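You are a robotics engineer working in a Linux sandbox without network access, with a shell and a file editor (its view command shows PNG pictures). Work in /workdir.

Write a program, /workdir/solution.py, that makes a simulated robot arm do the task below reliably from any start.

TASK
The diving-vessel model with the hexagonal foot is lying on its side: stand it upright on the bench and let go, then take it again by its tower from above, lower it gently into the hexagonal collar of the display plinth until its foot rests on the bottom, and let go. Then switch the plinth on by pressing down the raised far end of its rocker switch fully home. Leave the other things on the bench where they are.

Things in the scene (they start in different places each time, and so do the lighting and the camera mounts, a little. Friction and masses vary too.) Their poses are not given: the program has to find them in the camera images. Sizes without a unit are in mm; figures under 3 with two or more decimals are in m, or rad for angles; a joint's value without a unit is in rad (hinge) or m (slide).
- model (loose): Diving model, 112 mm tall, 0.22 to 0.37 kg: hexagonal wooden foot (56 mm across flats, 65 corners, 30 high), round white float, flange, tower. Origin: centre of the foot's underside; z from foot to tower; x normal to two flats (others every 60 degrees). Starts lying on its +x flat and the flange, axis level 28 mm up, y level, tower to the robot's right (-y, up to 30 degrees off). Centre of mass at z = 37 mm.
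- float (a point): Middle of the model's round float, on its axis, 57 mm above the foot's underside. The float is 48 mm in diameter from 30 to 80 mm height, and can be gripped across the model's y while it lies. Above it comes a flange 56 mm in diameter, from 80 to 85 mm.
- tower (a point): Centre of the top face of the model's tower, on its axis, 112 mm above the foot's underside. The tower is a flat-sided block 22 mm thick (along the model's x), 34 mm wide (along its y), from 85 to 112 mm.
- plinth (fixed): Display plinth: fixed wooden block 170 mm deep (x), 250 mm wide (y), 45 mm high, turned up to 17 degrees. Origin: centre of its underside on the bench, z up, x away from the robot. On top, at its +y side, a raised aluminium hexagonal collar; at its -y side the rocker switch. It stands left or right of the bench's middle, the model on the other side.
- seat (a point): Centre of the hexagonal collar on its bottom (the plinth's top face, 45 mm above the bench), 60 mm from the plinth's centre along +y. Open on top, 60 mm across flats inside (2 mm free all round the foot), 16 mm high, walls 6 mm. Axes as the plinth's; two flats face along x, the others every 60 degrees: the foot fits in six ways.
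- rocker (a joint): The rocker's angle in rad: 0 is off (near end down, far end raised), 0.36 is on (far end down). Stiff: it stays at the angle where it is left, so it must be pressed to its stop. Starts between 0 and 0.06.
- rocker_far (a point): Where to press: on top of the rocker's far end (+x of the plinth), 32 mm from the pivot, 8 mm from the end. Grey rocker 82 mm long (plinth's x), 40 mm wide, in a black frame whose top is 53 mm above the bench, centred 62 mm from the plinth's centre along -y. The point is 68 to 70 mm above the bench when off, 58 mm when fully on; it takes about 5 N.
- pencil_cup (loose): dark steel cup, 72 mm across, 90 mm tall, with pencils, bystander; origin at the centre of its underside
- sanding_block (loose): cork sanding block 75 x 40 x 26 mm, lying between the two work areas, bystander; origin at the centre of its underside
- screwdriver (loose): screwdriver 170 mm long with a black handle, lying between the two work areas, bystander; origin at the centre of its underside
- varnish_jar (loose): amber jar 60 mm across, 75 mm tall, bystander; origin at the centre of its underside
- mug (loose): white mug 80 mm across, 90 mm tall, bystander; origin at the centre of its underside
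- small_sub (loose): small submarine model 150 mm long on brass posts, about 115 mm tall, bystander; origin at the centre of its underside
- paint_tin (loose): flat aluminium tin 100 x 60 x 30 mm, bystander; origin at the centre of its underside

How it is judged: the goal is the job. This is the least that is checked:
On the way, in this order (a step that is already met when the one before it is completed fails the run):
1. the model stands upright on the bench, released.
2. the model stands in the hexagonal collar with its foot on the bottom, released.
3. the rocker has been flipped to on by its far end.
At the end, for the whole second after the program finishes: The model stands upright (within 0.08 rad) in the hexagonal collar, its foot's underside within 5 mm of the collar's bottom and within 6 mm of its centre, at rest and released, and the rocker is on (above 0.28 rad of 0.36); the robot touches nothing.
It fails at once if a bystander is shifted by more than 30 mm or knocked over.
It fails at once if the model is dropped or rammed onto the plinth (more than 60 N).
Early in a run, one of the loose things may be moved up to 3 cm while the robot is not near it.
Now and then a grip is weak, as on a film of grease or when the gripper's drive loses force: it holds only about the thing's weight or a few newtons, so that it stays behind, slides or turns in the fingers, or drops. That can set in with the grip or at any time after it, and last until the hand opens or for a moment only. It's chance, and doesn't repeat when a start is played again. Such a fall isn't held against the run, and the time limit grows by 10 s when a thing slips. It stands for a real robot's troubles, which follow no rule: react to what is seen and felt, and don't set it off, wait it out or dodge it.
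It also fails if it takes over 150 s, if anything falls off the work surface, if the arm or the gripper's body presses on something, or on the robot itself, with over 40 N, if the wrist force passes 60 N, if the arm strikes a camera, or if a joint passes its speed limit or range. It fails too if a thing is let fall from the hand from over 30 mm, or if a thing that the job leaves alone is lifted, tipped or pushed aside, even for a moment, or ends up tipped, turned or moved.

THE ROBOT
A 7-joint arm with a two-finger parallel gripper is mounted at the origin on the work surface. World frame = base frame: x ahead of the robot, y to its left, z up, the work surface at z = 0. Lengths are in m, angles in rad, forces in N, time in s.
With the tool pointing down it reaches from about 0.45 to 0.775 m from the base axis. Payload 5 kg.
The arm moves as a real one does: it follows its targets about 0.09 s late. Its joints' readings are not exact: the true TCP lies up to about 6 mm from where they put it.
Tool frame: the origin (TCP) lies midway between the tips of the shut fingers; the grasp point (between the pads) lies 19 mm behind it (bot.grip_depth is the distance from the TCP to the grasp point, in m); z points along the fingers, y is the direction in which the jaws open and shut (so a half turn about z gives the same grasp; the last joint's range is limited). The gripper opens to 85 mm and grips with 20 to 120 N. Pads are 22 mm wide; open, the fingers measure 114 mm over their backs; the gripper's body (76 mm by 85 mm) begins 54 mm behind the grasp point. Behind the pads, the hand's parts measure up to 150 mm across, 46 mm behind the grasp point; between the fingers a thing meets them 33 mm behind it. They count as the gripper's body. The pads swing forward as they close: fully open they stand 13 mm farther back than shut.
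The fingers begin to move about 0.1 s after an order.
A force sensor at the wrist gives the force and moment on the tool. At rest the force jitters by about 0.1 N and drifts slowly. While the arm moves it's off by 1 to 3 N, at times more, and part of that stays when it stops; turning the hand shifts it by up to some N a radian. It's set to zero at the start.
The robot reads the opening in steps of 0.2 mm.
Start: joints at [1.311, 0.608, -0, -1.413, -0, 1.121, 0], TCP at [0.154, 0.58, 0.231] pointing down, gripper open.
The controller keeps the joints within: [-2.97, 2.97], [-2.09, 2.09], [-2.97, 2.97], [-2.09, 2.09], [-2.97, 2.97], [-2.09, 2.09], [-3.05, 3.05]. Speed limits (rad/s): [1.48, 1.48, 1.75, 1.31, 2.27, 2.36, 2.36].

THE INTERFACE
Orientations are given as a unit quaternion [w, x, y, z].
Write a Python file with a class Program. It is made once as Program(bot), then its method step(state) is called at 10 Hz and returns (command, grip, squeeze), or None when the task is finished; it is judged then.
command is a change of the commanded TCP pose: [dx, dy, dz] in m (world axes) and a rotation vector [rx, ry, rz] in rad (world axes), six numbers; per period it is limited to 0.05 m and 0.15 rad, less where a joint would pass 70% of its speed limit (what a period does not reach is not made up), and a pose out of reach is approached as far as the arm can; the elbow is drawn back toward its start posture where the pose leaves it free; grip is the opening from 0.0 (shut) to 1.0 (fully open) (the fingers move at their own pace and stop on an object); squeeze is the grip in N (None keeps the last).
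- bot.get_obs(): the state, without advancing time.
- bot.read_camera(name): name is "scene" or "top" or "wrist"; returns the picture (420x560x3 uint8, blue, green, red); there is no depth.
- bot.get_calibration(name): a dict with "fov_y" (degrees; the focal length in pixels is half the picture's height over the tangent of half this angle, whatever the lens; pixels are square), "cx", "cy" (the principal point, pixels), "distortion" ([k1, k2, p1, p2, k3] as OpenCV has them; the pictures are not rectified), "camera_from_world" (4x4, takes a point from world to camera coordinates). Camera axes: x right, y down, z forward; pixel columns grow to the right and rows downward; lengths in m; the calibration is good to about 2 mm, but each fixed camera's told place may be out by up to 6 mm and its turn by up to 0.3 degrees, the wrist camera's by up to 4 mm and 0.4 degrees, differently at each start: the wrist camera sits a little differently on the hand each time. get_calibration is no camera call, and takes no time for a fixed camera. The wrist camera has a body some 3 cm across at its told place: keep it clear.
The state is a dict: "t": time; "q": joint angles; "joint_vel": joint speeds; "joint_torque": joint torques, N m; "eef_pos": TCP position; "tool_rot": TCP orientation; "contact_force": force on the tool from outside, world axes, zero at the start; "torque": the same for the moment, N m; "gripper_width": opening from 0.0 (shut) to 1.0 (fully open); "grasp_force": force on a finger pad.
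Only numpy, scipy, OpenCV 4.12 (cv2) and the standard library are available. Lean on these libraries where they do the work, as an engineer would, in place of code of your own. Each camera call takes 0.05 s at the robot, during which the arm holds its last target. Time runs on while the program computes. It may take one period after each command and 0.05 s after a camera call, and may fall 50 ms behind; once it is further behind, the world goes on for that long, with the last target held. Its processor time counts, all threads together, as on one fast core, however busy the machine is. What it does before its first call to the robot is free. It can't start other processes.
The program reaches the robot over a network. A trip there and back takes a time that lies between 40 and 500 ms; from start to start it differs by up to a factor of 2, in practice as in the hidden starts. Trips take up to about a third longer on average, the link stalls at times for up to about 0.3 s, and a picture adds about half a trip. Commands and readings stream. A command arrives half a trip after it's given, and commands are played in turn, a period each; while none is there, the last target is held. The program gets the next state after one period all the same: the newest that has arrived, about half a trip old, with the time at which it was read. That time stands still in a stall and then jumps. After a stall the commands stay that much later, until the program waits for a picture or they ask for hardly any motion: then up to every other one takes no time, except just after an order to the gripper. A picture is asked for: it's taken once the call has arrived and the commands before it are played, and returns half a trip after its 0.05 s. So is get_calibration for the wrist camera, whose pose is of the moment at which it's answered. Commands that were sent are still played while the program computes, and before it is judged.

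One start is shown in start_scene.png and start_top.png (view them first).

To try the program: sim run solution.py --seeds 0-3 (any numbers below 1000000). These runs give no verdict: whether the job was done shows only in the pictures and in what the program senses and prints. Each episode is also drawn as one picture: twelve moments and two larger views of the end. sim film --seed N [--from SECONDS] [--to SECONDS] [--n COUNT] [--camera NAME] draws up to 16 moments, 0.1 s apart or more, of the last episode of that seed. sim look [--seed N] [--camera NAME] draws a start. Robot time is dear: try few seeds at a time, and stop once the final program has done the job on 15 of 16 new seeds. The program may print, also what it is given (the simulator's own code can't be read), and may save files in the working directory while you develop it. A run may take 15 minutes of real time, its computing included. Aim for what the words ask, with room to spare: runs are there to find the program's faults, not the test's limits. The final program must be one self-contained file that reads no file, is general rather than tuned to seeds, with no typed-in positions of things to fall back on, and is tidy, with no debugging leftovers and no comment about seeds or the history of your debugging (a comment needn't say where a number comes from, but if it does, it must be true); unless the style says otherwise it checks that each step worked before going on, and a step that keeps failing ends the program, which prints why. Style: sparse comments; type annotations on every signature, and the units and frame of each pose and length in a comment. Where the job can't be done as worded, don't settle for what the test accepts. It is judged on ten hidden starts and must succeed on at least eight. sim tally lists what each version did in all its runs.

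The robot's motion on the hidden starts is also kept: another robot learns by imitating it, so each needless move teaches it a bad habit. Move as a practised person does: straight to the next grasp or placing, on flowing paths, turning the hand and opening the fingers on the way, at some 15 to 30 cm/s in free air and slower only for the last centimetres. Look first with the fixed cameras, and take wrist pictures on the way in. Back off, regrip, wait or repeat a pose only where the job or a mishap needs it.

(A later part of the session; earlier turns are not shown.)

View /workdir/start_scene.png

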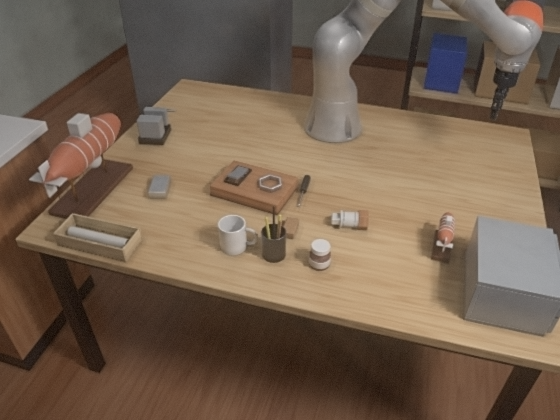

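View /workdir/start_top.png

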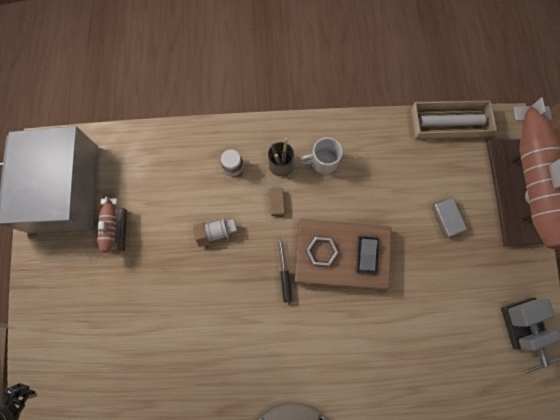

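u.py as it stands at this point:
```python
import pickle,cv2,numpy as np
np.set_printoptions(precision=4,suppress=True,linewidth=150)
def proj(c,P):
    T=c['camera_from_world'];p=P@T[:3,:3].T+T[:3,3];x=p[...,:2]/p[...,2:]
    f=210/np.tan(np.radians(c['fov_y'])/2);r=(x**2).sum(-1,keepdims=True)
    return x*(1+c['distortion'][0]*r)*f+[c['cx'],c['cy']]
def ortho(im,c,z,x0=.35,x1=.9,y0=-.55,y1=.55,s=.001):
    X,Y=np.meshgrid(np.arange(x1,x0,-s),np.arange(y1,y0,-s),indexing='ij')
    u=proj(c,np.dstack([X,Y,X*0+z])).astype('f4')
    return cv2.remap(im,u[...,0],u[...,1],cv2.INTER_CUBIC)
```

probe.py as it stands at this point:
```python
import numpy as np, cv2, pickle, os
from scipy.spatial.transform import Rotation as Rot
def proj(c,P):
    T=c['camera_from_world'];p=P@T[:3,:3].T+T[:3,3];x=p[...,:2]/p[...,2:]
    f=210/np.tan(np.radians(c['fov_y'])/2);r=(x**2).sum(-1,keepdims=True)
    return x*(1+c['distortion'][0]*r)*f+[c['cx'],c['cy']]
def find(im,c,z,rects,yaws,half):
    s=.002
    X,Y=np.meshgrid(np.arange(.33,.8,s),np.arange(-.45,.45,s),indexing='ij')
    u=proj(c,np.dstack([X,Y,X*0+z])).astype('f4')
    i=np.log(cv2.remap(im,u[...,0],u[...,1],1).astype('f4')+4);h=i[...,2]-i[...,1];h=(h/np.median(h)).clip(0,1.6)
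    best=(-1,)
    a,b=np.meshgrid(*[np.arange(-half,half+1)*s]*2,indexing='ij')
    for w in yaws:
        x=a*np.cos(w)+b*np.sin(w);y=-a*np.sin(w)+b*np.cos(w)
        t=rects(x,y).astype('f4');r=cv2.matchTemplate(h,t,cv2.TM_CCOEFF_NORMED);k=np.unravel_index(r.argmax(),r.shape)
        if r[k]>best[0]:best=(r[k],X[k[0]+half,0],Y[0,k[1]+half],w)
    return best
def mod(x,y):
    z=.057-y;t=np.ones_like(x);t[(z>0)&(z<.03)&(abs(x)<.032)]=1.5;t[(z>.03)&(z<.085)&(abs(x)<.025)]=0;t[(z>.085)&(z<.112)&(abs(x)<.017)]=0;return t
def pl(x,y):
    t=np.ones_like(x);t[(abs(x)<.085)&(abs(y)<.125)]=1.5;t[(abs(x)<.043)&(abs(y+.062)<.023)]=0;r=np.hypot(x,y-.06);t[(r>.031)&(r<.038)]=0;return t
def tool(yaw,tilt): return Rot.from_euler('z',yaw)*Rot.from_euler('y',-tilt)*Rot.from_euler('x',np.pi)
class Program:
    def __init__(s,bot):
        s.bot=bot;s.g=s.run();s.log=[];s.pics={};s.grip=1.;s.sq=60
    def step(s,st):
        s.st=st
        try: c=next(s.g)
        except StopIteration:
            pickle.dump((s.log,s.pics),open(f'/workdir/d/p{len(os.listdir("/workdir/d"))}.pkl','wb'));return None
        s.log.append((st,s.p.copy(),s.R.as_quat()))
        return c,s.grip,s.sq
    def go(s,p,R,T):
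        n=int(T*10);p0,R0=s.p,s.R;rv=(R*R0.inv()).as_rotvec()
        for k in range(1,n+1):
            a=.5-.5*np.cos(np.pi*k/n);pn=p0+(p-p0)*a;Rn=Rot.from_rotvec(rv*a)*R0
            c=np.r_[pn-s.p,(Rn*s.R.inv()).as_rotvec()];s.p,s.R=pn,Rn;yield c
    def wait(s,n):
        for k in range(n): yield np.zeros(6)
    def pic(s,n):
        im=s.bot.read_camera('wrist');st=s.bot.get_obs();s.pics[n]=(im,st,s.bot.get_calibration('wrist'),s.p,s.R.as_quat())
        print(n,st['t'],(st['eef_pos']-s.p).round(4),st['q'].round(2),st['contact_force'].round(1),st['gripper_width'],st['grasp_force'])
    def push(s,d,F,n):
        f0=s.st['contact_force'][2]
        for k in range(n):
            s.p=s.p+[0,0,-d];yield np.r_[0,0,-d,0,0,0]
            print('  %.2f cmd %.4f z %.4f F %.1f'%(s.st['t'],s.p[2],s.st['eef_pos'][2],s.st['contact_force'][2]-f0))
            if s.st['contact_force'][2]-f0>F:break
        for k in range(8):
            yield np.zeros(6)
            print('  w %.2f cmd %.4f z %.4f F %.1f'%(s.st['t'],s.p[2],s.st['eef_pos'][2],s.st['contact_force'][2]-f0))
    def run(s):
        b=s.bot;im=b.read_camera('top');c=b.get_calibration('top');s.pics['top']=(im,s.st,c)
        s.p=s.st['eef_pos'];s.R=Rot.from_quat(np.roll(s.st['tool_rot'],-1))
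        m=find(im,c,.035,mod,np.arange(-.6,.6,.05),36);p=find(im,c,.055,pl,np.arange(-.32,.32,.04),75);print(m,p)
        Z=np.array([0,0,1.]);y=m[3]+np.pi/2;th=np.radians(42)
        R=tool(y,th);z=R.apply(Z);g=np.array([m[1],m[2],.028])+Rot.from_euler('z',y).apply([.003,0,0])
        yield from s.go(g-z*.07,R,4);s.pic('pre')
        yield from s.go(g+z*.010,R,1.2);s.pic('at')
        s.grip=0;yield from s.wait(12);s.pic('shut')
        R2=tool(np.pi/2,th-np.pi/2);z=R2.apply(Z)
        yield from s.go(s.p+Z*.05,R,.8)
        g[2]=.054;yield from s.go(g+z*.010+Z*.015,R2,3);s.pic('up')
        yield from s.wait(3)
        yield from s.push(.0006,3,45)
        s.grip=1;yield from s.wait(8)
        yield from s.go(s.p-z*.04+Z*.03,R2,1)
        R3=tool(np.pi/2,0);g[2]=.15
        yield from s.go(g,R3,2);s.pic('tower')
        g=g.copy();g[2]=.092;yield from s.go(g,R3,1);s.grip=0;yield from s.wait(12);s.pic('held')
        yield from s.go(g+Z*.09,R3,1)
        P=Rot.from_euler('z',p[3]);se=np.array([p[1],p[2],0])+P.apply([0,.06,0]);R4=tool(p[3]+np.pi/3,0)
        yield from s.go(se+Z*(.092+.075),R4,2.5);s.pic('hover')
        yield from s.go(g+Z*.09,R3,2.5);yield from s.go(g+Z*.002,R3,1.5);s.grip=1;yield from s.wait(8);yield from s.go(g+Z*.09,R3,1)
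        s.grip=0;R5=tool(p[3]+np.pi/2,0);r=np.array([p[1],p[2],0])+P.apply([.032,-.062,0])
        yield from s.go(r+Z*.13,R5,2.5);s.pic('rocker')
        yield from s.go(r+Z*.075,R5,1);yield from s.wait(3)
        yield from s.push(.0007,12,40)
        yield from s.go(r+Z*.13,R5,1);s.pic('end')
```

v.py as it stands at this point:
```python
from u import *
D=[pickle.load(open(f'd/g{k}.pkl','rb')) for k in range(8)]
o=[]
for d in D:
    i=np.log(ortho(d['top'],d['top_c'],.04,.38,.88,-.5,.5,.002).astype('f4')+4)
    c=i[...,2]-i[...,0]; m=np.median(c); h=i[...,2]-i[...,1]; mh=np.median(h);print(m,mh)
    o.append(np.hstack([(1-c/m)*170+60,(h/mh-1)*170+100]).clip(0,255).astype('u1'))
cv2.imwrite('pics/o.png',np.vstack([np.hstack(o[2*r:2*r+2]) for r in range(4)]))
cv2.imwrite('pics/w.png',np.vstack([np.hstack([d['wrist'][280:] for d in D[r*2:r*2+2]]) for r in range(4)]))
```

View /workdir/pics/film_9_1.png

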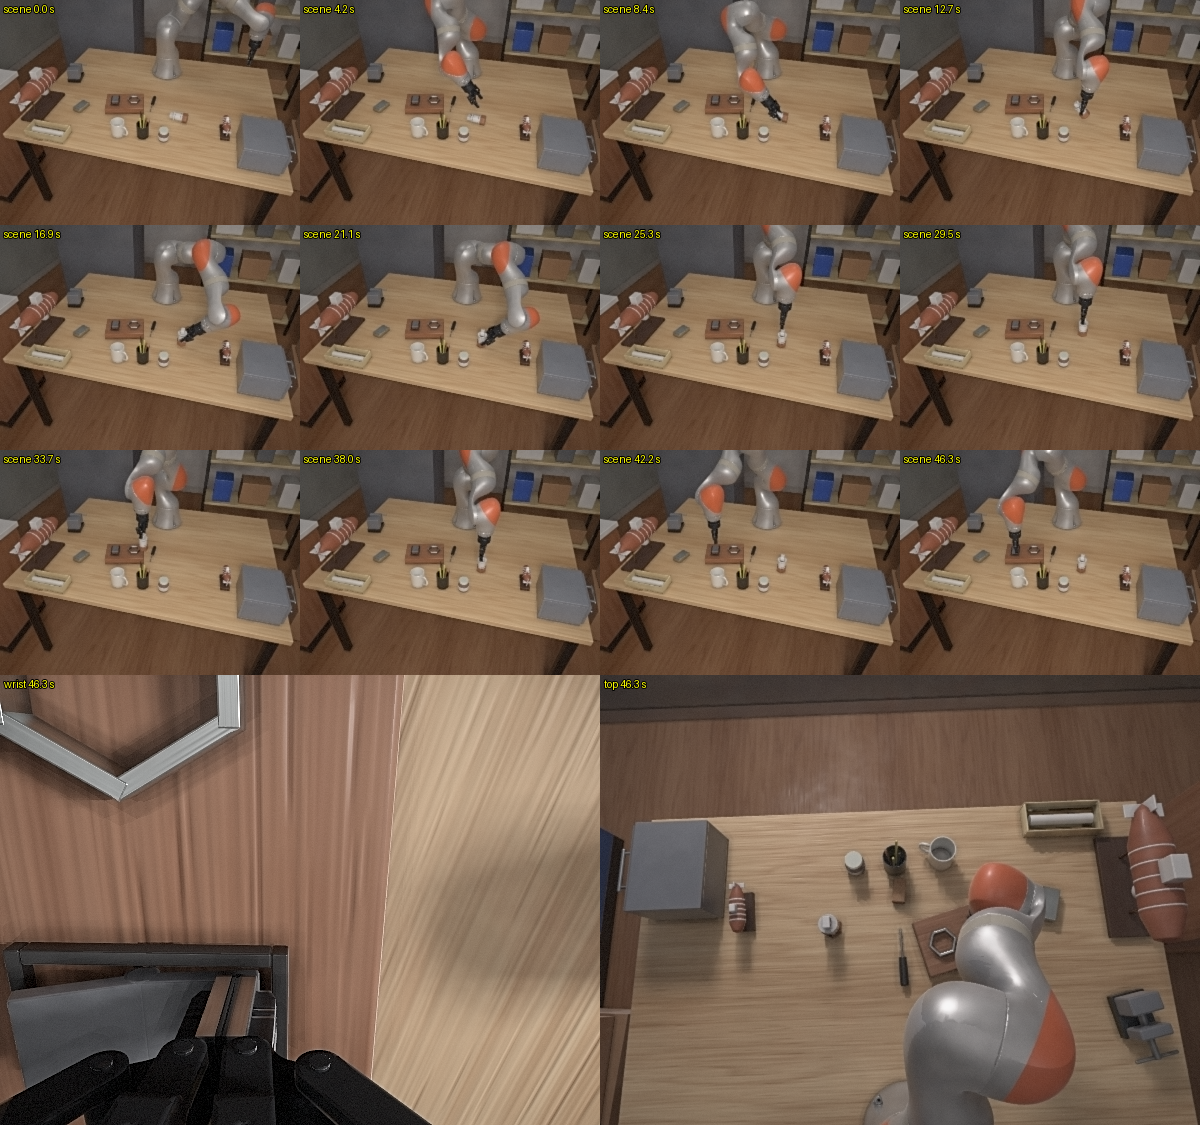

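```bash
cd /workdir; python3 - <<'E'
s=open('probe.py').read()
a=s.index("    def push");b=s.index("    def run")
s=s[:a]+'''    def push(s,d,F,n):
        f0=s.st['contact_force'][2]
        for k in range(120):
            e=float(np.clip(.002-(s.st['eef_pos'][2]-s.p[2]),0,.0005))
            s.p=s.p+[0,0,-e];yield np.r_[0,0,-e,0,0,0]
            if s.st['contact_force'][2]-f0>F:break
        for k in range(8):
            yield np.zeros(6)
        print('  w %.2f cmd %.4f z %.4f F %.1f'%(s.st['t'],s.p[2],s.st['eef_pos'][2],s.st['contact_force'][2]-f0))
'''+s[b:]
s=s.replace('{len(os.listdir("/workdir/d"))}','{s.id}').replace("s.pics['top']=","s.id=int(c['camera_from_world'][0,3]*1e5);s.pics['top']=")
s=s.replace("yield from s.go(r+Z*.13,R5,2.5);s.pic('rocker')","yield from s.go(se+Z*.18,R5,2.5);s.pic('seat');yield from s.go(r+Z*.13,R5,1.2);s.pic('rocker')")
open('probe.py','w').write(s)
E
sim run probe.py --seeds 2-3; cat > v.py <<'E'
from u import *
import glob
for j,f in enumerate(sorted(glob.glob('d/p*.pkl'))):
    log,p=pickle.load(open(f,'rb'));ims=[v[0] for k,v in p.items() if k not in('top','at')]
    cv2.imwrite(f'pics/w{j}.png',np.vstack([np.hstack(ims[r*3:r*3+3]) for r in range(3)]))
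E
python3 v.py
```

View /workdir/pics/w0.png

View /workdir/pics/w1.png

```text
seed 2: ran (68.77 s, 0.1 s of it while the program computed)
  peaks (forces smoothed over 0.04 s; joint_speed as a share of its limit): {'wrist_N': 5.19, 'joint_speed': 0.7}
  printed:
    (np.float32(0.930926), np.float64(0.5240000000000002), np.float64(-0.2059999999999998), np.float64(-0.44999999999999984)) (np.float32(0.86397403), np.float64(0.5700000000000003), np.float64(0.21200000000000058), np.float64(-0.24000000000000005))
    pre 5.0167 [0.0693 0.0594 0.0294] [-0.65  0.9   0.06 -1.43  0.69  1.09 -2.17] [ 0.   0.1 -0.2] 1.0009953161592504 0.0
    at 7.075 [0.0693 0.0594 0.0294] [-0.65  1.    0.19 -1.44  0.64  0.93 -2.13] [ 0.1 -0.1  0.1] 1.0009953161592504 0.0
    shut 9.225 [0.0693 0.0594 0.0294] [-0.69  1.01  0.25 -1.44  0.58  0.91 -2.09] [ 0.2 -0.4 -0.3] 0.0 0.0
    up 13.9333 [0.0693 0.0594 0.0294] [ 0.46  1.08 -0.51 -1.44 -0.54  0.97 -1.03] [ 0.6 -0.2 -0.4] 0.0 0.0
      w 27.32 cmd 0.0623 z 0.0917 F 0.2
    tower 31.8417 [0.0693 0.0593 0.0294] [-0.17  0.71 -0.05 -1.39 -0.05  1.07 -1.75] [-0.1 -0.  -0.3] 1.0009953161592504 0.0
    held 34.9417 [0.0693 0.0594 0.0294] [-0.17  0.79 -0.04 -1.42 -0.05  0.96 -1.74] [-0.  -0.2  0.1] 0.0 0.0
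    hover 39.4583 [0.0693 0.0594 0.0294] [ 0.48  1.04 -0.07 -0.73  0.07  1.45 -0.37] [-0.  -0.8 -0.3] 0.0 0.0
    seat 48.6917 [0.0693 0.0594 0.0293] [ 0.48  1.03 -0.01 -0.71 -0.01  1.47 -0.85] [ 0.1  0.1 -0.2] 0.0 0.0
    rocker 50.9833 [0.0693 0.0594 0.0294] [ 0.33  0.93 -0.02 -1.03 -0.02  1.25 -1.01] [ 0.3  0.3 -0. ] 0.0 0.0
      w 65.38 cmd 0.0750 z 0.1044 F 0.5
    end 67.025 [0.0693 0.0594 0.0294] [ 0.33  0.93 -0.02 -1.03 -0.02  1.25 -1.01] [-0.4  0.1 -0.4] 0.0 0.0
seed 3: ran (71.29 s, 0.09 s of it while the program computed)
  peaks (forces smoothed over 0.04 s; joint_speed as a share of its limit): {'wrist_N': 28.92, 'joint_speed': 0.7}
  printed:
    (np.float32(0.91081566), np.float64(0.5360000000000003), np.float64(0.15200000000000052), np.float64(-0.2999999999999997)) (np.float32(0.8606732), np.float64(0.5000000000000002), np.float64(-0.18599999999999978), np.float64(0.039999999999999813))
    pre 5.275 [0.0115 0.0203 0.006 ] [-0.58  0.87  0.6  -1.87  0.58  0.49 -1.97] [ 0.2  0.1 -0.4] 1.0009953161592504 0.0
    at 7.6583 [0.0118 0.0201 0.0061] [-0.47  1.03  0.61 -1.81  0.58  0.35 -1.98] [ 1.8 -2.7  3.9] 1.0009953161592504 2.2433591773733497
    shut 10.0417 [0.012  0.0202 0.0066] [-0.49  1.04  0.62 -1.81  0.54  0.34 -1.95] [ -4.2 -11.9  25.7] 0.6649297423887588 57.04101084294962
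    up 15.1667 [0.0115 0.0204 0.0058] [ 0.81  1.18 -0.35 -1.16 -0.37  1.38 -0.81] [-0.3 -0.1 -3.7] 0.6601288056206089 59.31039024031634
      w 28.62 cmd 0.0623 z 0.0682 F 0.0
    tower 33.1 [0.0115 0.0203 0.006 ] [ 0.34  0.66 -0.03 -1.54 -0.    0.96 -1.25] [ 0.2  0.3 -0.1] 1.0009953161592504 0.0
    held 36.4917 [0.0114 0.0204 0.0062] [ 0.34  0.75 -0.02 -1.56 -0.01  0.85 -1.25] [-3.8  0.1  8.7] 0.38407494145199056 59.01964770862833
    hover 41.2 [0.0114 0.0203 0.0059] [-0.1   0.54 -0.13 -1.71  0.05  0.92 -1.33] [ 0.2 -0.1 -3.5] 0.38407494145199056 59.640006981790066
    seat 50.5167 [0.0115 0.0203 0.006 ] [-0.16  0.51 -0.04 -1.72 -0.01  0.93 -1.8 ] [ 0.2 -0.2 -0.5] 0.0 0.0
    rocker 53.05 [0.0115 0.0203 0.006 ] [-0.35  0.71 -0.04 -1.52 -0.    0.92 -1.99] [-0.3 -0.  -0.3] 0.0 0.0
      w 67.46 cmd 0.0750 z 0.0810 F 0.8
    end 69.3167 [0.0115 0.0203 0.006 ] [-0.37  0.71 -0.02 -1.52 -0.02  0.92 -1.98] [ 0.2 -0.4 -0.6] 0.0 0.0
seed 2 drawn, picture: /workdir/pics/film_11_2.png
seed 3 drawn, picture: /workdir/pics/film_11_3.png
2 run
```

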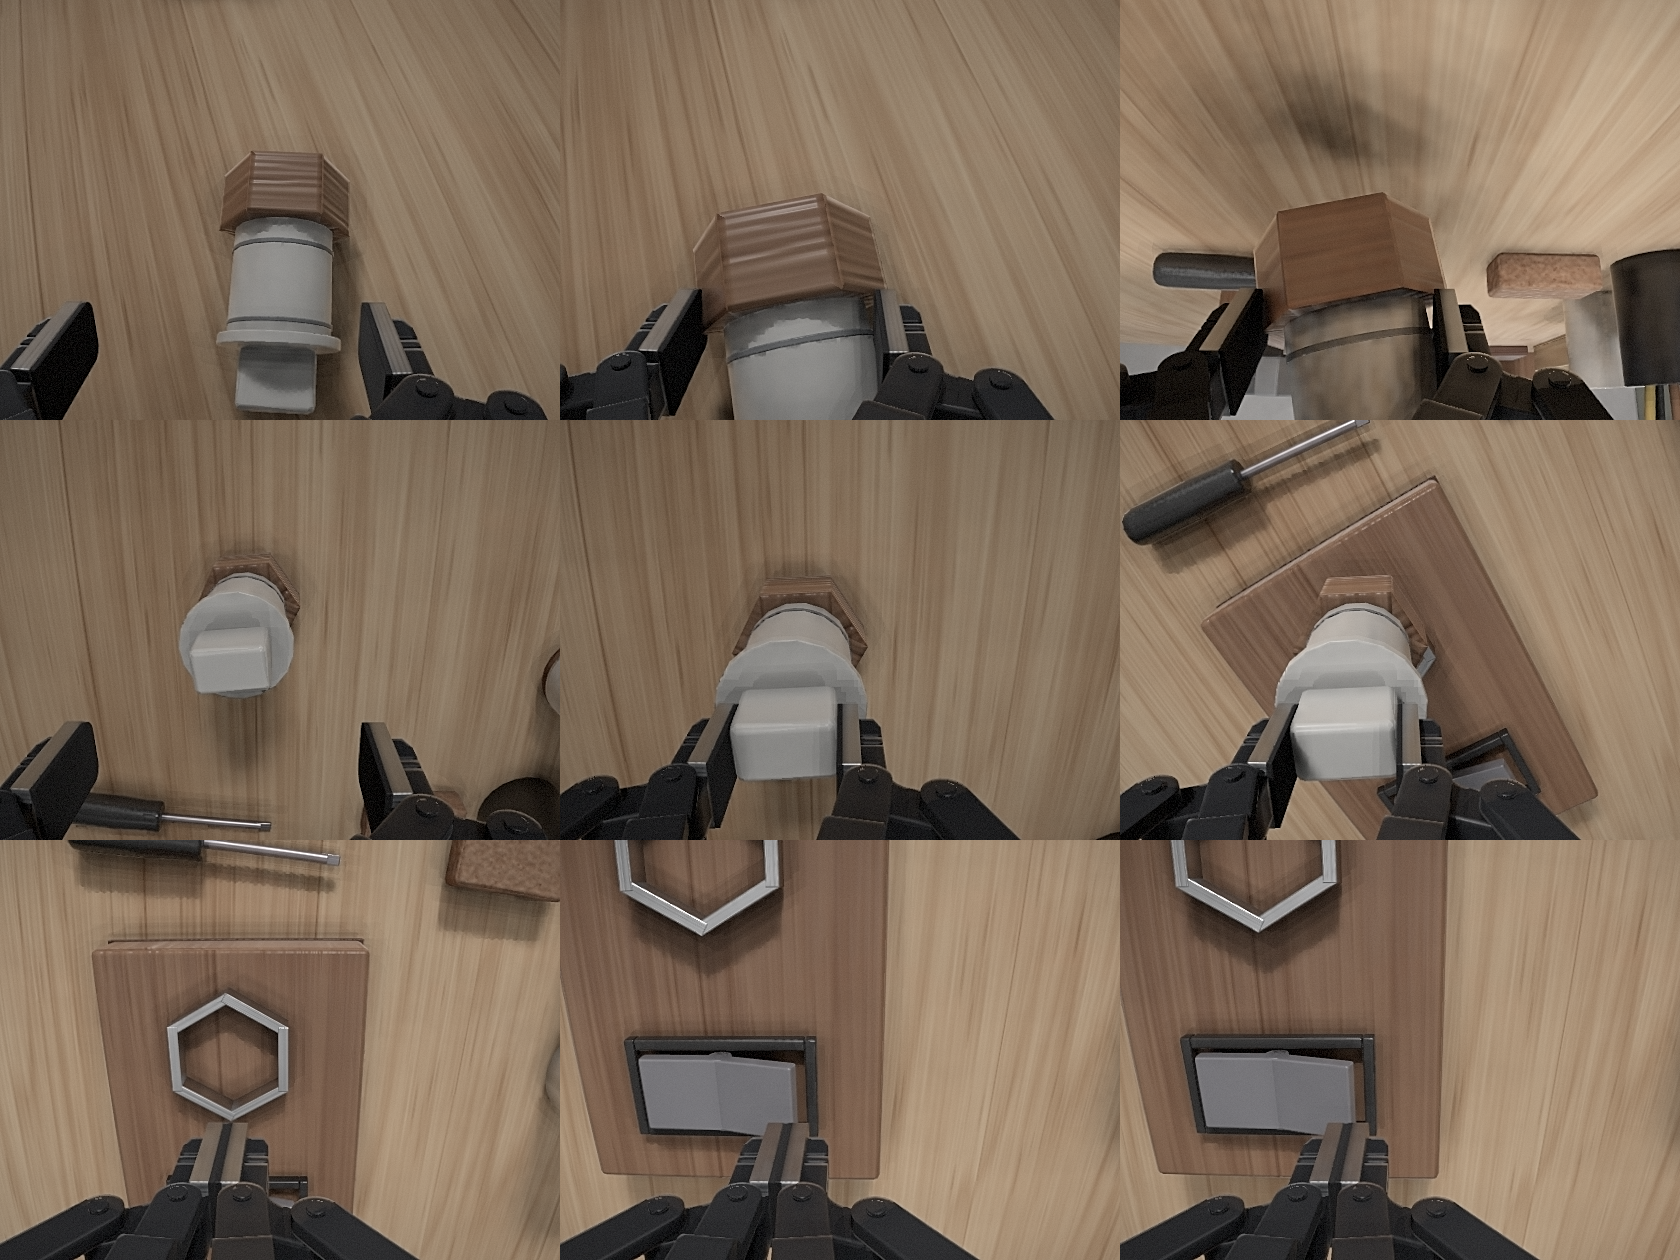

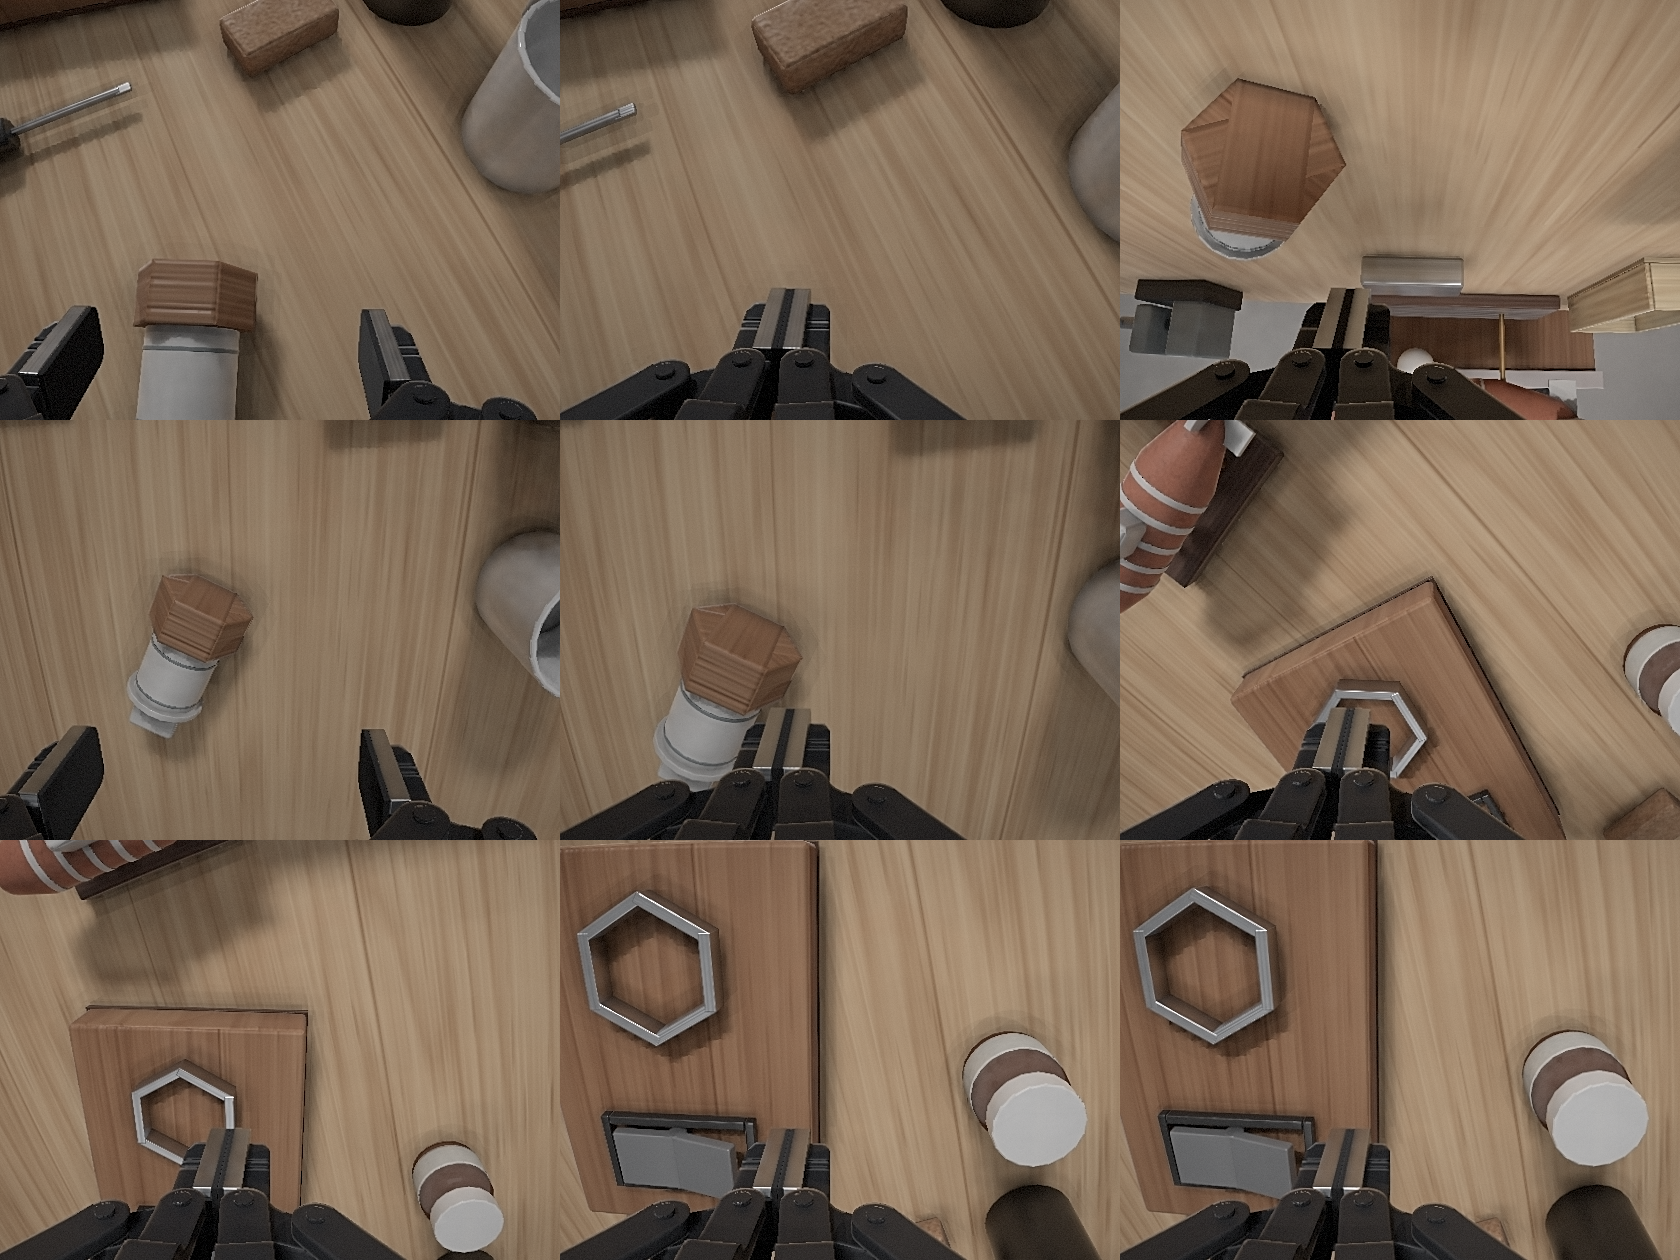

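```bash
cd /workdir; cat > part1.py <<'E'
"""Stand the diving model up, seat it in the plinth's collar and switch the plinth on.

Lengths are in m, angles in rad, forces in N, times in s. A pose is a 4x4 matrix that takes
points from a thing's own frame to the world (robot base) frame, unless a comment names another.
"""
from collections.abc import Callable, Generator, Iterable, Sequence
from dataclasses import dataclass
from typing import Any, NamedTuple

import cv2
import numpy as np
from scipy.spatial.transform import Rotation

Array = np.ndarray
Vector = Sequence[float] | Array
UP = np.array([0.0, 0.0, 1.0])

# Model frame, m.
FOOT_APOTHEM = 0.028
FLOAT_Z = 0.055
MODEL_HEIGHT = 0.112
FLOAT_WIDTH = 0.048
TOWER_WIDTH = 0.034
# Plinth frame, m.
PLINTH_HALF = np.array([0.085, 0.125])
PLINTH_TOP = 0.045
COLLAR_HEIGHT = 0.016
SEAT = np.array([0.0, 0.060, PLINTH_TOP])
ROCKER_PIVOT = np.array([0.0, -0.062, 0.055])
ROCKER_HOME = np.array([0.031, -0.062, 0.058])  # top of the far end when on
ROCKER_ON = 0.36  # rad

# Redness of the materials relative to the bench's, see View.tone.
WHITE, BENCH, WOOD = 0.0, 1.0, 1.5


# ---------------------------------------------------------------- geometry

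def pose(position: Vector = (0, 0, 0), rotvec: Vector = (0, 0, 0)) -> Array:
    """Pose from a position (m) and a rotation vector (rad), both in the parent frame."""
    matrix = np.eye(4)
    matrix[:3, :3] = cv2.Rodrigues(np.array(rotvec, float))[0]
    matrix[:3, 3] = position
    return matrix


def apply(frame: Array, points: Vector) -> Array:
    """Points (m) given in `frame`, in its parent frame."""
    return np.asarray(points) @ frame[:3, :3].T + frame[:3, 3]


def rotvec_between(start: Array, end: Array) -> Array:
    """Rotation vector (rad, parent axes) that turns pose `start` into pose `end`."""
    return Rotation.from_matrix(end[:3, :3] @ start[:3, :3].T).as_rotvec()


def turned(frame: Array, rotvec: Vector, centre: Vector) -> Array:
    """The pose turned by `rotvec` (rad) about the point `centre` (m), both in the parent frame."""
    return pose(centre, rotvec) @ pose(-np.asarray(centre)) @ frame


def heading(direction: Vector) -> float:
    """Angle (rad) of a world direction about z, from x."""
    return float(np.arctan2(direction[1], direction[0]))


def wrap(angle: float, period: float = 2 * np.pi) -> float:
    return (angle + period / 2) % period - period / 2


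def tilt(frame: Array) -> float:
    """Angle (rad) of a pose's z axis from the world's."""
    return float(np.arccos(np.clip(frame[2, 2], -1, 1)))


def lying(centre: Vector, axis_heading: float, roll: float = 0.0) -> Array:
    """Pose of a lying model: float centre (m, world), heading of and roll about its axis (rad)."""
    return (pose(centre, UP * axis_heading) @ pose(rotvec=(0, np.pi / 2, 0))
            @ pose(-UP * FLOAT_Z, UP * roll))


def hand_pose(point: Vector, yaw: float, lean: float = 0.0, depth: float = 0.0) -> Array:
    """TCP pose with the tip `depth` (m) past `point` (m, world) and tool x heading along `yaw`.

    The fingers point down, leaning by `lean` (rad) toward `yaw`.
    """
    return (pose(point, UP * yaw) @ pose(rotvec=(0, -lean, 0)) @ pose(rotvec=(np.pi, 0, 0))
            @ pose(UP * depth))


# ---------------------------------------------------------------- shapes

@dataclass
class Solid:
    """Convex prism with points sampled along its edges; lengths in m, in its owner's frame."""
    corners: Array
    planes: Array  # rows [normal, offset]: inside is normal . p < offset
    edges: Array  # per sample: point, tangent, normals of the two faces that meet there
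    smooth: Array  # per sample: shows only as an outline
    tone: float
    weight: float

    def placed(self, frame: Array) -> "Solid":
        normals = self.planes[:, :3] @ frame[:3, :3].T
        planes = np.c_[normals, self.planes[:, 3] + normals @ frame[:3, 3]]
        edges = self.edges @ frame[:3, :3].T
        edges[:, 0] += frame[:3, 3]
        return Solid(apply(frame, self.corners), planes, edges, self.smooth, self.tone, self.weight)

    def hides(self, eye: Array, points: Array) -> Array:
        """Which of the lines of sight from `eye` to `points` pass through the solid."""
        normals = self.planes[:, :3]
        rate = (points - eye) @ normals.T
        cut = (self.planes[:, 3] - 2e-4 - normals @ eye) / np.where(rate == 0, 1e-12, rate)
        enter = np.where(rate < 0, cut, 0).max(1)
        return enter < np.where(rate >= 0, cut, 1).min(1).clip(max=1)


def prism(outline: Array, low: float, high: float, tone: float = WHITE, weight: float = 1.0,
          hollow: bool = False) -> Solid:
    """Anticlockwise xy `outline` drawn from z = `low` to `high` (m); a hollow one is a hole."""
    bottom, top = (np.c_[outline, np.full(len(outline), z)] for z in (low, high))
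    sides = np.cross(np.roll(top, -1, 0) - top, UP)
    sides /= np.linalg.norm(sides, axis=1, keepdims=True)
    planes = np.vstack([np.c_[sides, (sides * top).sum(1)], [0, 0, 1, high], [0, 0, -1, -low]])
    if hollow:
        sides, planes = -sides, np.array([[0.0, 0.0, 1.0, -1.0]])
    edges, smooth = [], []
    for i, side in enumerate(sides):
        for a, b, other, is_smooth in ((top[i], top[(i + 1) % len(top)], UP, False),
                                       (bottom[i], bottom[(i + 1) % len(top)], -UP, False),
                                       (bottom[i], top[i], sides[i - 1], len(top) > 6)):
            length = np.linalg.norm(b - a)
            count = int(np.clip(length / 0.003, 1, 24))
            for share in (np.arange(count) + 1) / (count + 1):
                edges.append([a + share * (b - a), (b - a) / length, side, other])
                smooth.append(is_smooth)
    return Solid(np.vstack([bottom, top]), planes, np.array(edges), np.array(smooth), tone, weight)


def polygon(apothem: float, count: int) -> Array:
    """Regular outline (m) with a flat facing x."""
    angles = (np.arange(count) + 0.5) * 2 * np.pi / count
    return apothem / np.cos(np.pi / count) * np.c_[np.cos(angles), np.sin(angles)]


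def rectangle(half_x: float, half_y: float, x: float = 0.0, y: float = 0.0) -> Array:
    """Outline (m) centred at x, y."""
    return np.array([[1, 1], [-1, 1], [-1, -1], [1, -1]]) * (half_x, half_y) + (x, y)


MODEL = [prism(polygon(FOOT_APOTHEM, 6), 0.0, 0.030, WOOD),
         prism(polygon(0.0238, 36), 0.030, 0.080),
         prism(polygon(0.0278, 36), 0.080, 0.085),
         prism(rectangle(0.0107, 0.0167), 0.085, MODEL_HEIGHT - 0.0003, weight=0.5)]
PLINTH = [prism(rectangle(*(PLINTH_HALF - 0.001)), 0.003, PLINTH_TOP - 0.001, WOOD, 0.3),
          prism(rectangle(0.049, 0.028, y=ROCKER_PIVOT[1]), PLINTH_TOP, 0.053, weight=0.5),
          prism(polygon(0.036, 6) + SEAT[:2], PLINTH_TOP, PLINTH_TOP + COLLAR_HEIGHT),
          prism(polygon(0.030, 6) + SEAT[:2], PLINTH_TOP, PLINTH_TOP + COLLAR_HEIGHT, WOOD,
                hollow=True)]
ROCKER_HALF = prism(rectangle(0.0205, 0.020, x=0.0205), -0.003, 0.003)  # pivot frame
OPENING = 0.085  # m
PAD_SWING = 0.013  # m, how far the open fingertips stand behind the TCP
FINGER = [prism(rectangle(0.013, 0.008, y=0.0075), -0.040, 0.001),  # frame: tip of the pad's face
          prism(rectangle(0.021, 0.022, y=0.019), -0.070, -0.031)]
OPEN_PADS = [prism(rectangle(0.011, 0.0001, y=side * OPENING / 2), -0.048, -PAD_SWING)
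             for side in (-1, 1)]  # tool frame


def placed(solids: Iterable[Solid], frame: Array) -> list[Solid]:
    return [solid.placed(frame) for solid in solids]


def rocker(angle: float) -> list[Solid]:
    """The two halves of the V-shaped rocker in the plinth frame, at joint `angle` (rad)."""
    return [ROCKER_HALF.placed(pose(ROCKER_PIVOT, (0, angle - ROCKER_ON, 0))),
            ROCKER_HALF.placed(pose(ROCKER_PIVOT, (0, angle, 0)) @ pose(rotvec=UP * np.pi))]


def fingers(tool: Array, width: float) -> list[Solid]:
    """Envelope of the fingers in the world, for TCP pose `tool` and opening `width` (m)."""
    tip = pose((0, width / 2, -PAD_SWING * (width / OPENING) ** 2.5))
    return [solid for turn in (0, np.pi)
            for solid in placed(FINGER, tool @ pose(rotvec=UP * turn) @ tip)]


# ---------------------------------------------------------------- vision

class Fit(NamedTuple):
    pose: Array
    quality: float  # 0 to 1


class View:
    """An undistorted picture from a camera at world pose `camera`, partly hidden by `cover`."""

    def __init__(self, picture: Array, lens: dict[str, Any], camera: Array,
                 cover: Sequence[Solid] = (), bench_redness: float | None = None) -> None:
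        focal = picture.shape[0] / 2 / np.tan(np.radians(lens["fov_y"]) / 2)
        self.matrix = np.array([[focal, 0, lens["cx"]], [0, focal, lens["cy"]], [0, 0, 1]])
        self.size = picture.shape[1::-1]
        self.camera = camera
        self.cover = list(cover)
        flat = cv2.undistort(picture, self.matrix, np.asarray(lens["distortion"]))
        _, green, red = cv2.split(cv2.log(cv2.GaussianBlur(np.float32(flat), (0, 0), 0.7) + 8))
        # The log ratio of red to green tells the materials apart, in light and in shadow.
        redness = cv2.GaussianBlur(red - green, (0, 0), 0.8)
        self.bench_redness = bench_redness or float(np.median(redness[::4, ::4]))
        self.tone = (redness / self.bench_redness).clip(-0.2, 1.8)
        self.features = cv2.merge([(red + green) / 2, self.tone * 0.5])

    @property
    def projection(self) -> Array:
        return self.matrix @ np.linalg.inv(self.camera)[:3]

    def pixels(self, points: Array) -> Array:
        """Pixel positions of world points (m)."""
        image = apply(self.projection, points)
        return image[:, :2] / image[:, 2:].clip(min=1e-3)

    def search(self, solids: Sequence[Solid], guesses: Sequence[Array], reach: Vector,
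               level: float) -> list[Fit]:
        """Slide each guessed pose up to `reach` (m, world x and y) to where the tones match best.

        The picture is compared in the horizontal plane z = `level` (m). Best match first.
        """
        cell, eye = 0.002, self.camera[:3, 3]
        outlines = []
        for guess in guesses:
            rays = [apply(guess, solid.corners) - eye for solid in solids]
            outlines.append([eye[:2] + ray[:, :2] * (level - eye[2]) / ray[:, 2:] for ray in rays])
        extent = np.vstack([outline for parts in outlines for outline in parts])
        corner, slack = extent.min(0) - 0.012, np.int32(np.divide(reach, cell))
        size = np.int32((extent.max(0) + 0.012 - corner) / cell)
        x, y = corner - slack * cell
        to_picture = self.projection @ [[cell, 0, x], [0, cell, y], [0, 0, level], [0, 0, 1]]
        tone = self.tone.copy()
        for solid in self.cover:
            cv2.fillConvexPoly(tone, cv2.convexHull(np.int32(self.pixels(solid.corners))), BENCH)
        plane = cv2.warpPerspective(tone, to_picture, size + 2 * slack, borderValue=BENCH,
                                    flags=cv2.INTER_LINEAR | cv2.WARP_INVERSE_MAP)
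        fits = []
        for guess, parts in zip(guesses, outlines):
            template = np.full(size[::-1], BENCH, np.float32)
            for solid, outline in zip(solids, parts):
                hull = cv2.convexHull(np.int32((outline - corner) / cell * 16))
                cv2.fillConvexPoly(template, hull, solid.tone, shift=4)
            match = cv2.matchTemplate(plane, template, cv2.TM_CCOEFF_NORMED)
            _, score, _, place = cv2.minMaxLoc(match)
            fits.append(Fit(pose((*(place - slack) * cell, 0)) @ guess, score))
        return sorted(fits, key=lambda fit: -fit.quality)

    def visible_edges(self, solids: Sequence[Solid], others: Sequence[Solid]) -> tuple[Array, ...]:
        """World points (m), tangents and weights of the edge samples that should be in sight."""
        eye = self.camera[:3, 3]
        edges = np.vstack([solid.edges for solid in solids])
        smooth = np.concatenate([solid.smooth for solid in solids])
        weights = np.concatenate([np.full(len(solid.edges), solid.weight) for solid in solids])
        facing = np.einsum("nfk,nk->nf", edges[:, 2:], eye - edges[:, 0]) > 0
        pixels = self.pixels(edges[:, 0])
        keep = np.where(smooth, facing.sum(1) == 1, facing.any(1))
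        keep &= ((pixels > 4) & (pixels < np.subtract(self.size, 5))).all(1)
        for solid in (*solids, *others, *self.cover):
            keep[keep] = ~solid.hides(eye, edges[keep, 0])
        return edges[keep, 0], edges[keep, 1], weights[keep]

    def edge_offsets(self, points: Array, tangents: Array, window: float) -> tuple[Array, ...]:
        """Per edge sample: its normal in the picture, and the offset (px) and contrast of the
        likeliest picture edge within about `window` px along that normal."""
        pixels = self.pixels(points)
        along = self.pixels(points + 1e-4 * tangents) - pixels
        along /= np.linalg.norm(along, axis=1, keepdims=True) + 1e-12
        normals = along[:, ::-1] * (1, -1)
        steps = np.arange(-int(2 * window) - 3, int(2 * window) + 4)
        profile = 0
        for shift in (-1.5, 0, 1.5):
            grid = (pixels + shift * along)[:, None] + steps[:, None] * normals[:, None]
            profile += cv2.remap(self.features, np.float32(grid), None, cv2.INTER_LINEAR,
                                 borderMode=cv2.BORDER_REPLICATE) / 3
        slope = np.linalg.norm(profile[:, 2:] - profile[:, :-2], axis=2)
        before, here, after = slope[:, :-2], slope[:, 1:-1], slope[:, 2:]
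        peaks = here * ((here >= before) & (here > after))
        pick = (np.arange(len(points)), (peaks * np.exp(-(steps[2:-2] / window) ** 2 / 2)).argmax(1))
        curve = (before - 2 * here + after)[pick].clip(max=-1e-6)
        offsets = steps[2:-2][pick[1]] + ((before - after)[pick] / (2 * curve)).clip(-0.5, 0.5)
        return normals, offsets, peaks[pick]

    def support(self, solids: Sequence[Solid], others: Sequence[Solid] = ()) -> float:
        """Share of the visible edges of `solids` (world frame) that the picture shows."""
        points, tangents, weights = self.visible_edges(solids, others)
        if len(points) < 30:
            return 0.0
        _, offsets, contrast = self.edge_offsets(points, tangents, 2.0)
        return float(np.average(np.exp(-(offsets / 2) ** 2) * (contrast / 0.12).clip(max=1),
                                weights=weights))

    def refine(self, solids: Sequence[Solid], guess: Array, spread: Vector,
               others: Sequence[Solid] = ()) -> Fit:
        """Fit a pose to the picture's edges. `spread` is how far the guess may be out, along
        (m) and about (rad) the world axes; `others` are solids in the world that may hide it."""
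        frame, moved = guess, np.zeros(6)
        middle = np.mean([solid.corners.mean(0) for solid in solids], 0)
        for window in (10, 8, 6, 4, 3, 2, 2, 2):
            points, tangents, weights = self.visible_edges(placed(solids, frame), others)
            if len(points) < 30:
                return Fit(guess, 0.0)
            normals, offsets, contrast = self.edge_offsets(points, tangents, window)
            centre, pixels = apply(frame, middle), self.pixels(points)
            shift = np.stack([((self.pixels(points + nudge) - pixels) * normals).sum(1) / 1e-5
                              for nudge in np.eye(3) * 1e-5], 1)
            jacobian = np.c_[shift, np.cross(points - centre, shift)]
            step, prior = np.zeros(6), np.diag(4.0 / np.square(spread))
            for scale in (1.0, 0.5, 0.35):
                misfit = (offsets - jacobian @ step) / (scale * window)
                weighted = jacobian.T * weights * (contrast / 0.2).clip(max=1) / (1 + misfit ** 2)
                step = np.linalg.solve(weighted @ jacobian + prior,
                                       weighted @ offsets - prior @ moved)
            frame, moved = pose(step[:3]) @ turned(frame, step[3:], centre), moved + step
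        return Fit(frame, self.support(placed(solids, frame), others))
E
cat > t1.py <<'E'
from part1 import *
import pickle,glob,time
np.set_printoptions(precision=4,suppress=True,linewidth=150)
def tp(st):
    T=np.eye(4);T[:3,:3]=Rotation.from_quat(np.roll(st['tool_rot'],-1)).as_matrix();T[:3,3]=st['eef_pos'];return T
def draw(v,im,c,solids,others=(),col=(0,255,0),k=2,out=None):
    if out is None: out=cv2.resize(cv2.undistort(im,v.matrix,c['distortion']),None,fx=k,fy=k,interpolation=cv2.INTER_CUBIC)
    for p in v.pixels(v.visible_edges(solids,others)[0]): cv2.circle(out,tuple(np.int32(((p+.5)*k-.5)*16)),16,col,-1,shift=4)
    return out
if __name__=='__main__':
  o=[]
  for k in range(8):
    d=pickle.load(open(f'd/g{k}.pkl','rb'));c=d['top_c'];t=time.process_time()
    v=View(d['top'],c,np.linalg.inv(c['camera_from_world']),bench_redness=.17)
    m=v.search(MODEL,[lying((.58,0,.028),-np.pi/2+a) for a in np.arange(-.6,.61,.1)],(.18,.38),.03)[0]
    p=v.search(PLINTH,[pose((.58,0,0),UP*a) for a in np.arange(-.32,.33,.04)],(.18,.38),.05)[0]
    print(apply(m.pose,UP*FLOAT_Z),heading(m.pose[:,2])+np.pi/2,m.quality,p.pose[:3,3],heading(p.pose[:,0]),p.quality,time.process_time()-t)
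    c=d['wrist_c'];v=View(d['wrist'],c,np.linalg.inv(c['camera_from_world']),bench_redness=.17);T=tp(d['st'])
    f=v.refine(OPEN_PADS,T,[.004]*3+[1e-4]*3);print('   pads',(np.linalg.inv(T)@f.pose)[:3,3]*1e3,f.quality,np.median(v.tone)*.17)
    o.append(draw(v,d['wrist'],c,placed(OPEN_PADS,f.pose))[560:,:900])
  cv2.imwrite('pics/o.png',np.vstack([np.hstack(o[2*r:2*r+2]) for r in range(4)]))
E
python3 t1.py
```

View /workdir/pics/o.png

```text
[ 0.526 -0.206  0.028] -0.3999999999999999 0.9207784533500671 [0.572 0.212 0.   ] -0.24000000000000005 0.826979398727417 0.08177662200000002
   pads [-2.0605 -0.0725 -5.0579] 0.7233213809385247 0.15864846
[0.536 0.152 0.028] -0.30000000000000004 0.9114783406257629 [ 0.5   -0.186  0.   ] 0.039999999999999813 0.8481588363647461 0.07383791499999992
   pads [ 1.1135 -0.1514 -5.2669] 0.7511472628907911 0.14801256
[0.568 0.198 0.028] -0.10000000000000009 0.9117299914360046 [ 0.514 -0.172  0.   ] 0.27999999999999964 0.8236915469169617 0.06952189299999989
   pads [-0.3345 -2.7926  1.0958] 0.6202935679689882 0.14955147
[ 0.582 -0.194  0.028] 0.19999999999999973 0.9267107248306274 [0.588 0.212 0.   ] -0.28 0.8203795552253723 0.07020637400000007
   pads [-1.1573  2.3855 -6.7396] 0.7207385974591992 0.17568693
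[ 0.55  -0.212  0.028] 0.0 0.9242545366287231 [0.562 0.238 0.   ] 0.19999999999999982 0.8058449625968933 0.07169225899999998
   pads [-0.6546 -1.2641 -3.8423] 0.7812818674582717 0.15507448
[0.566 0.186 0.028] -0.5 0.91336989402771 [ 0.494 -0.184  0.   ] -0.12000000000000009 0.8421429991722107 0.07333298600000004
   pads [ 3.7439  0.4858 -3.5047] 0.7963761176612972 0.1330369
[ 0.568 -0.222  0.028] -0.10000000000000009 0.9144647121429443 [0.574 0.212 0.   ] -0.08000000000000014 0.814130425453186 0.07260724699999987
   pads [ 0.5131  1.6302 -5.2472] 0.5927127585210213 0.16135862
[ 0.52  -0.24   0.028] -0.30000000000000004 0.9186336398124695 [0.594 0.222 0.   ] -0.28 0.808589518070221 0.06864440700000007
   pads [ 1.1978 -0.3536 -2.2766] 0.745866254846687 0.16114545
```

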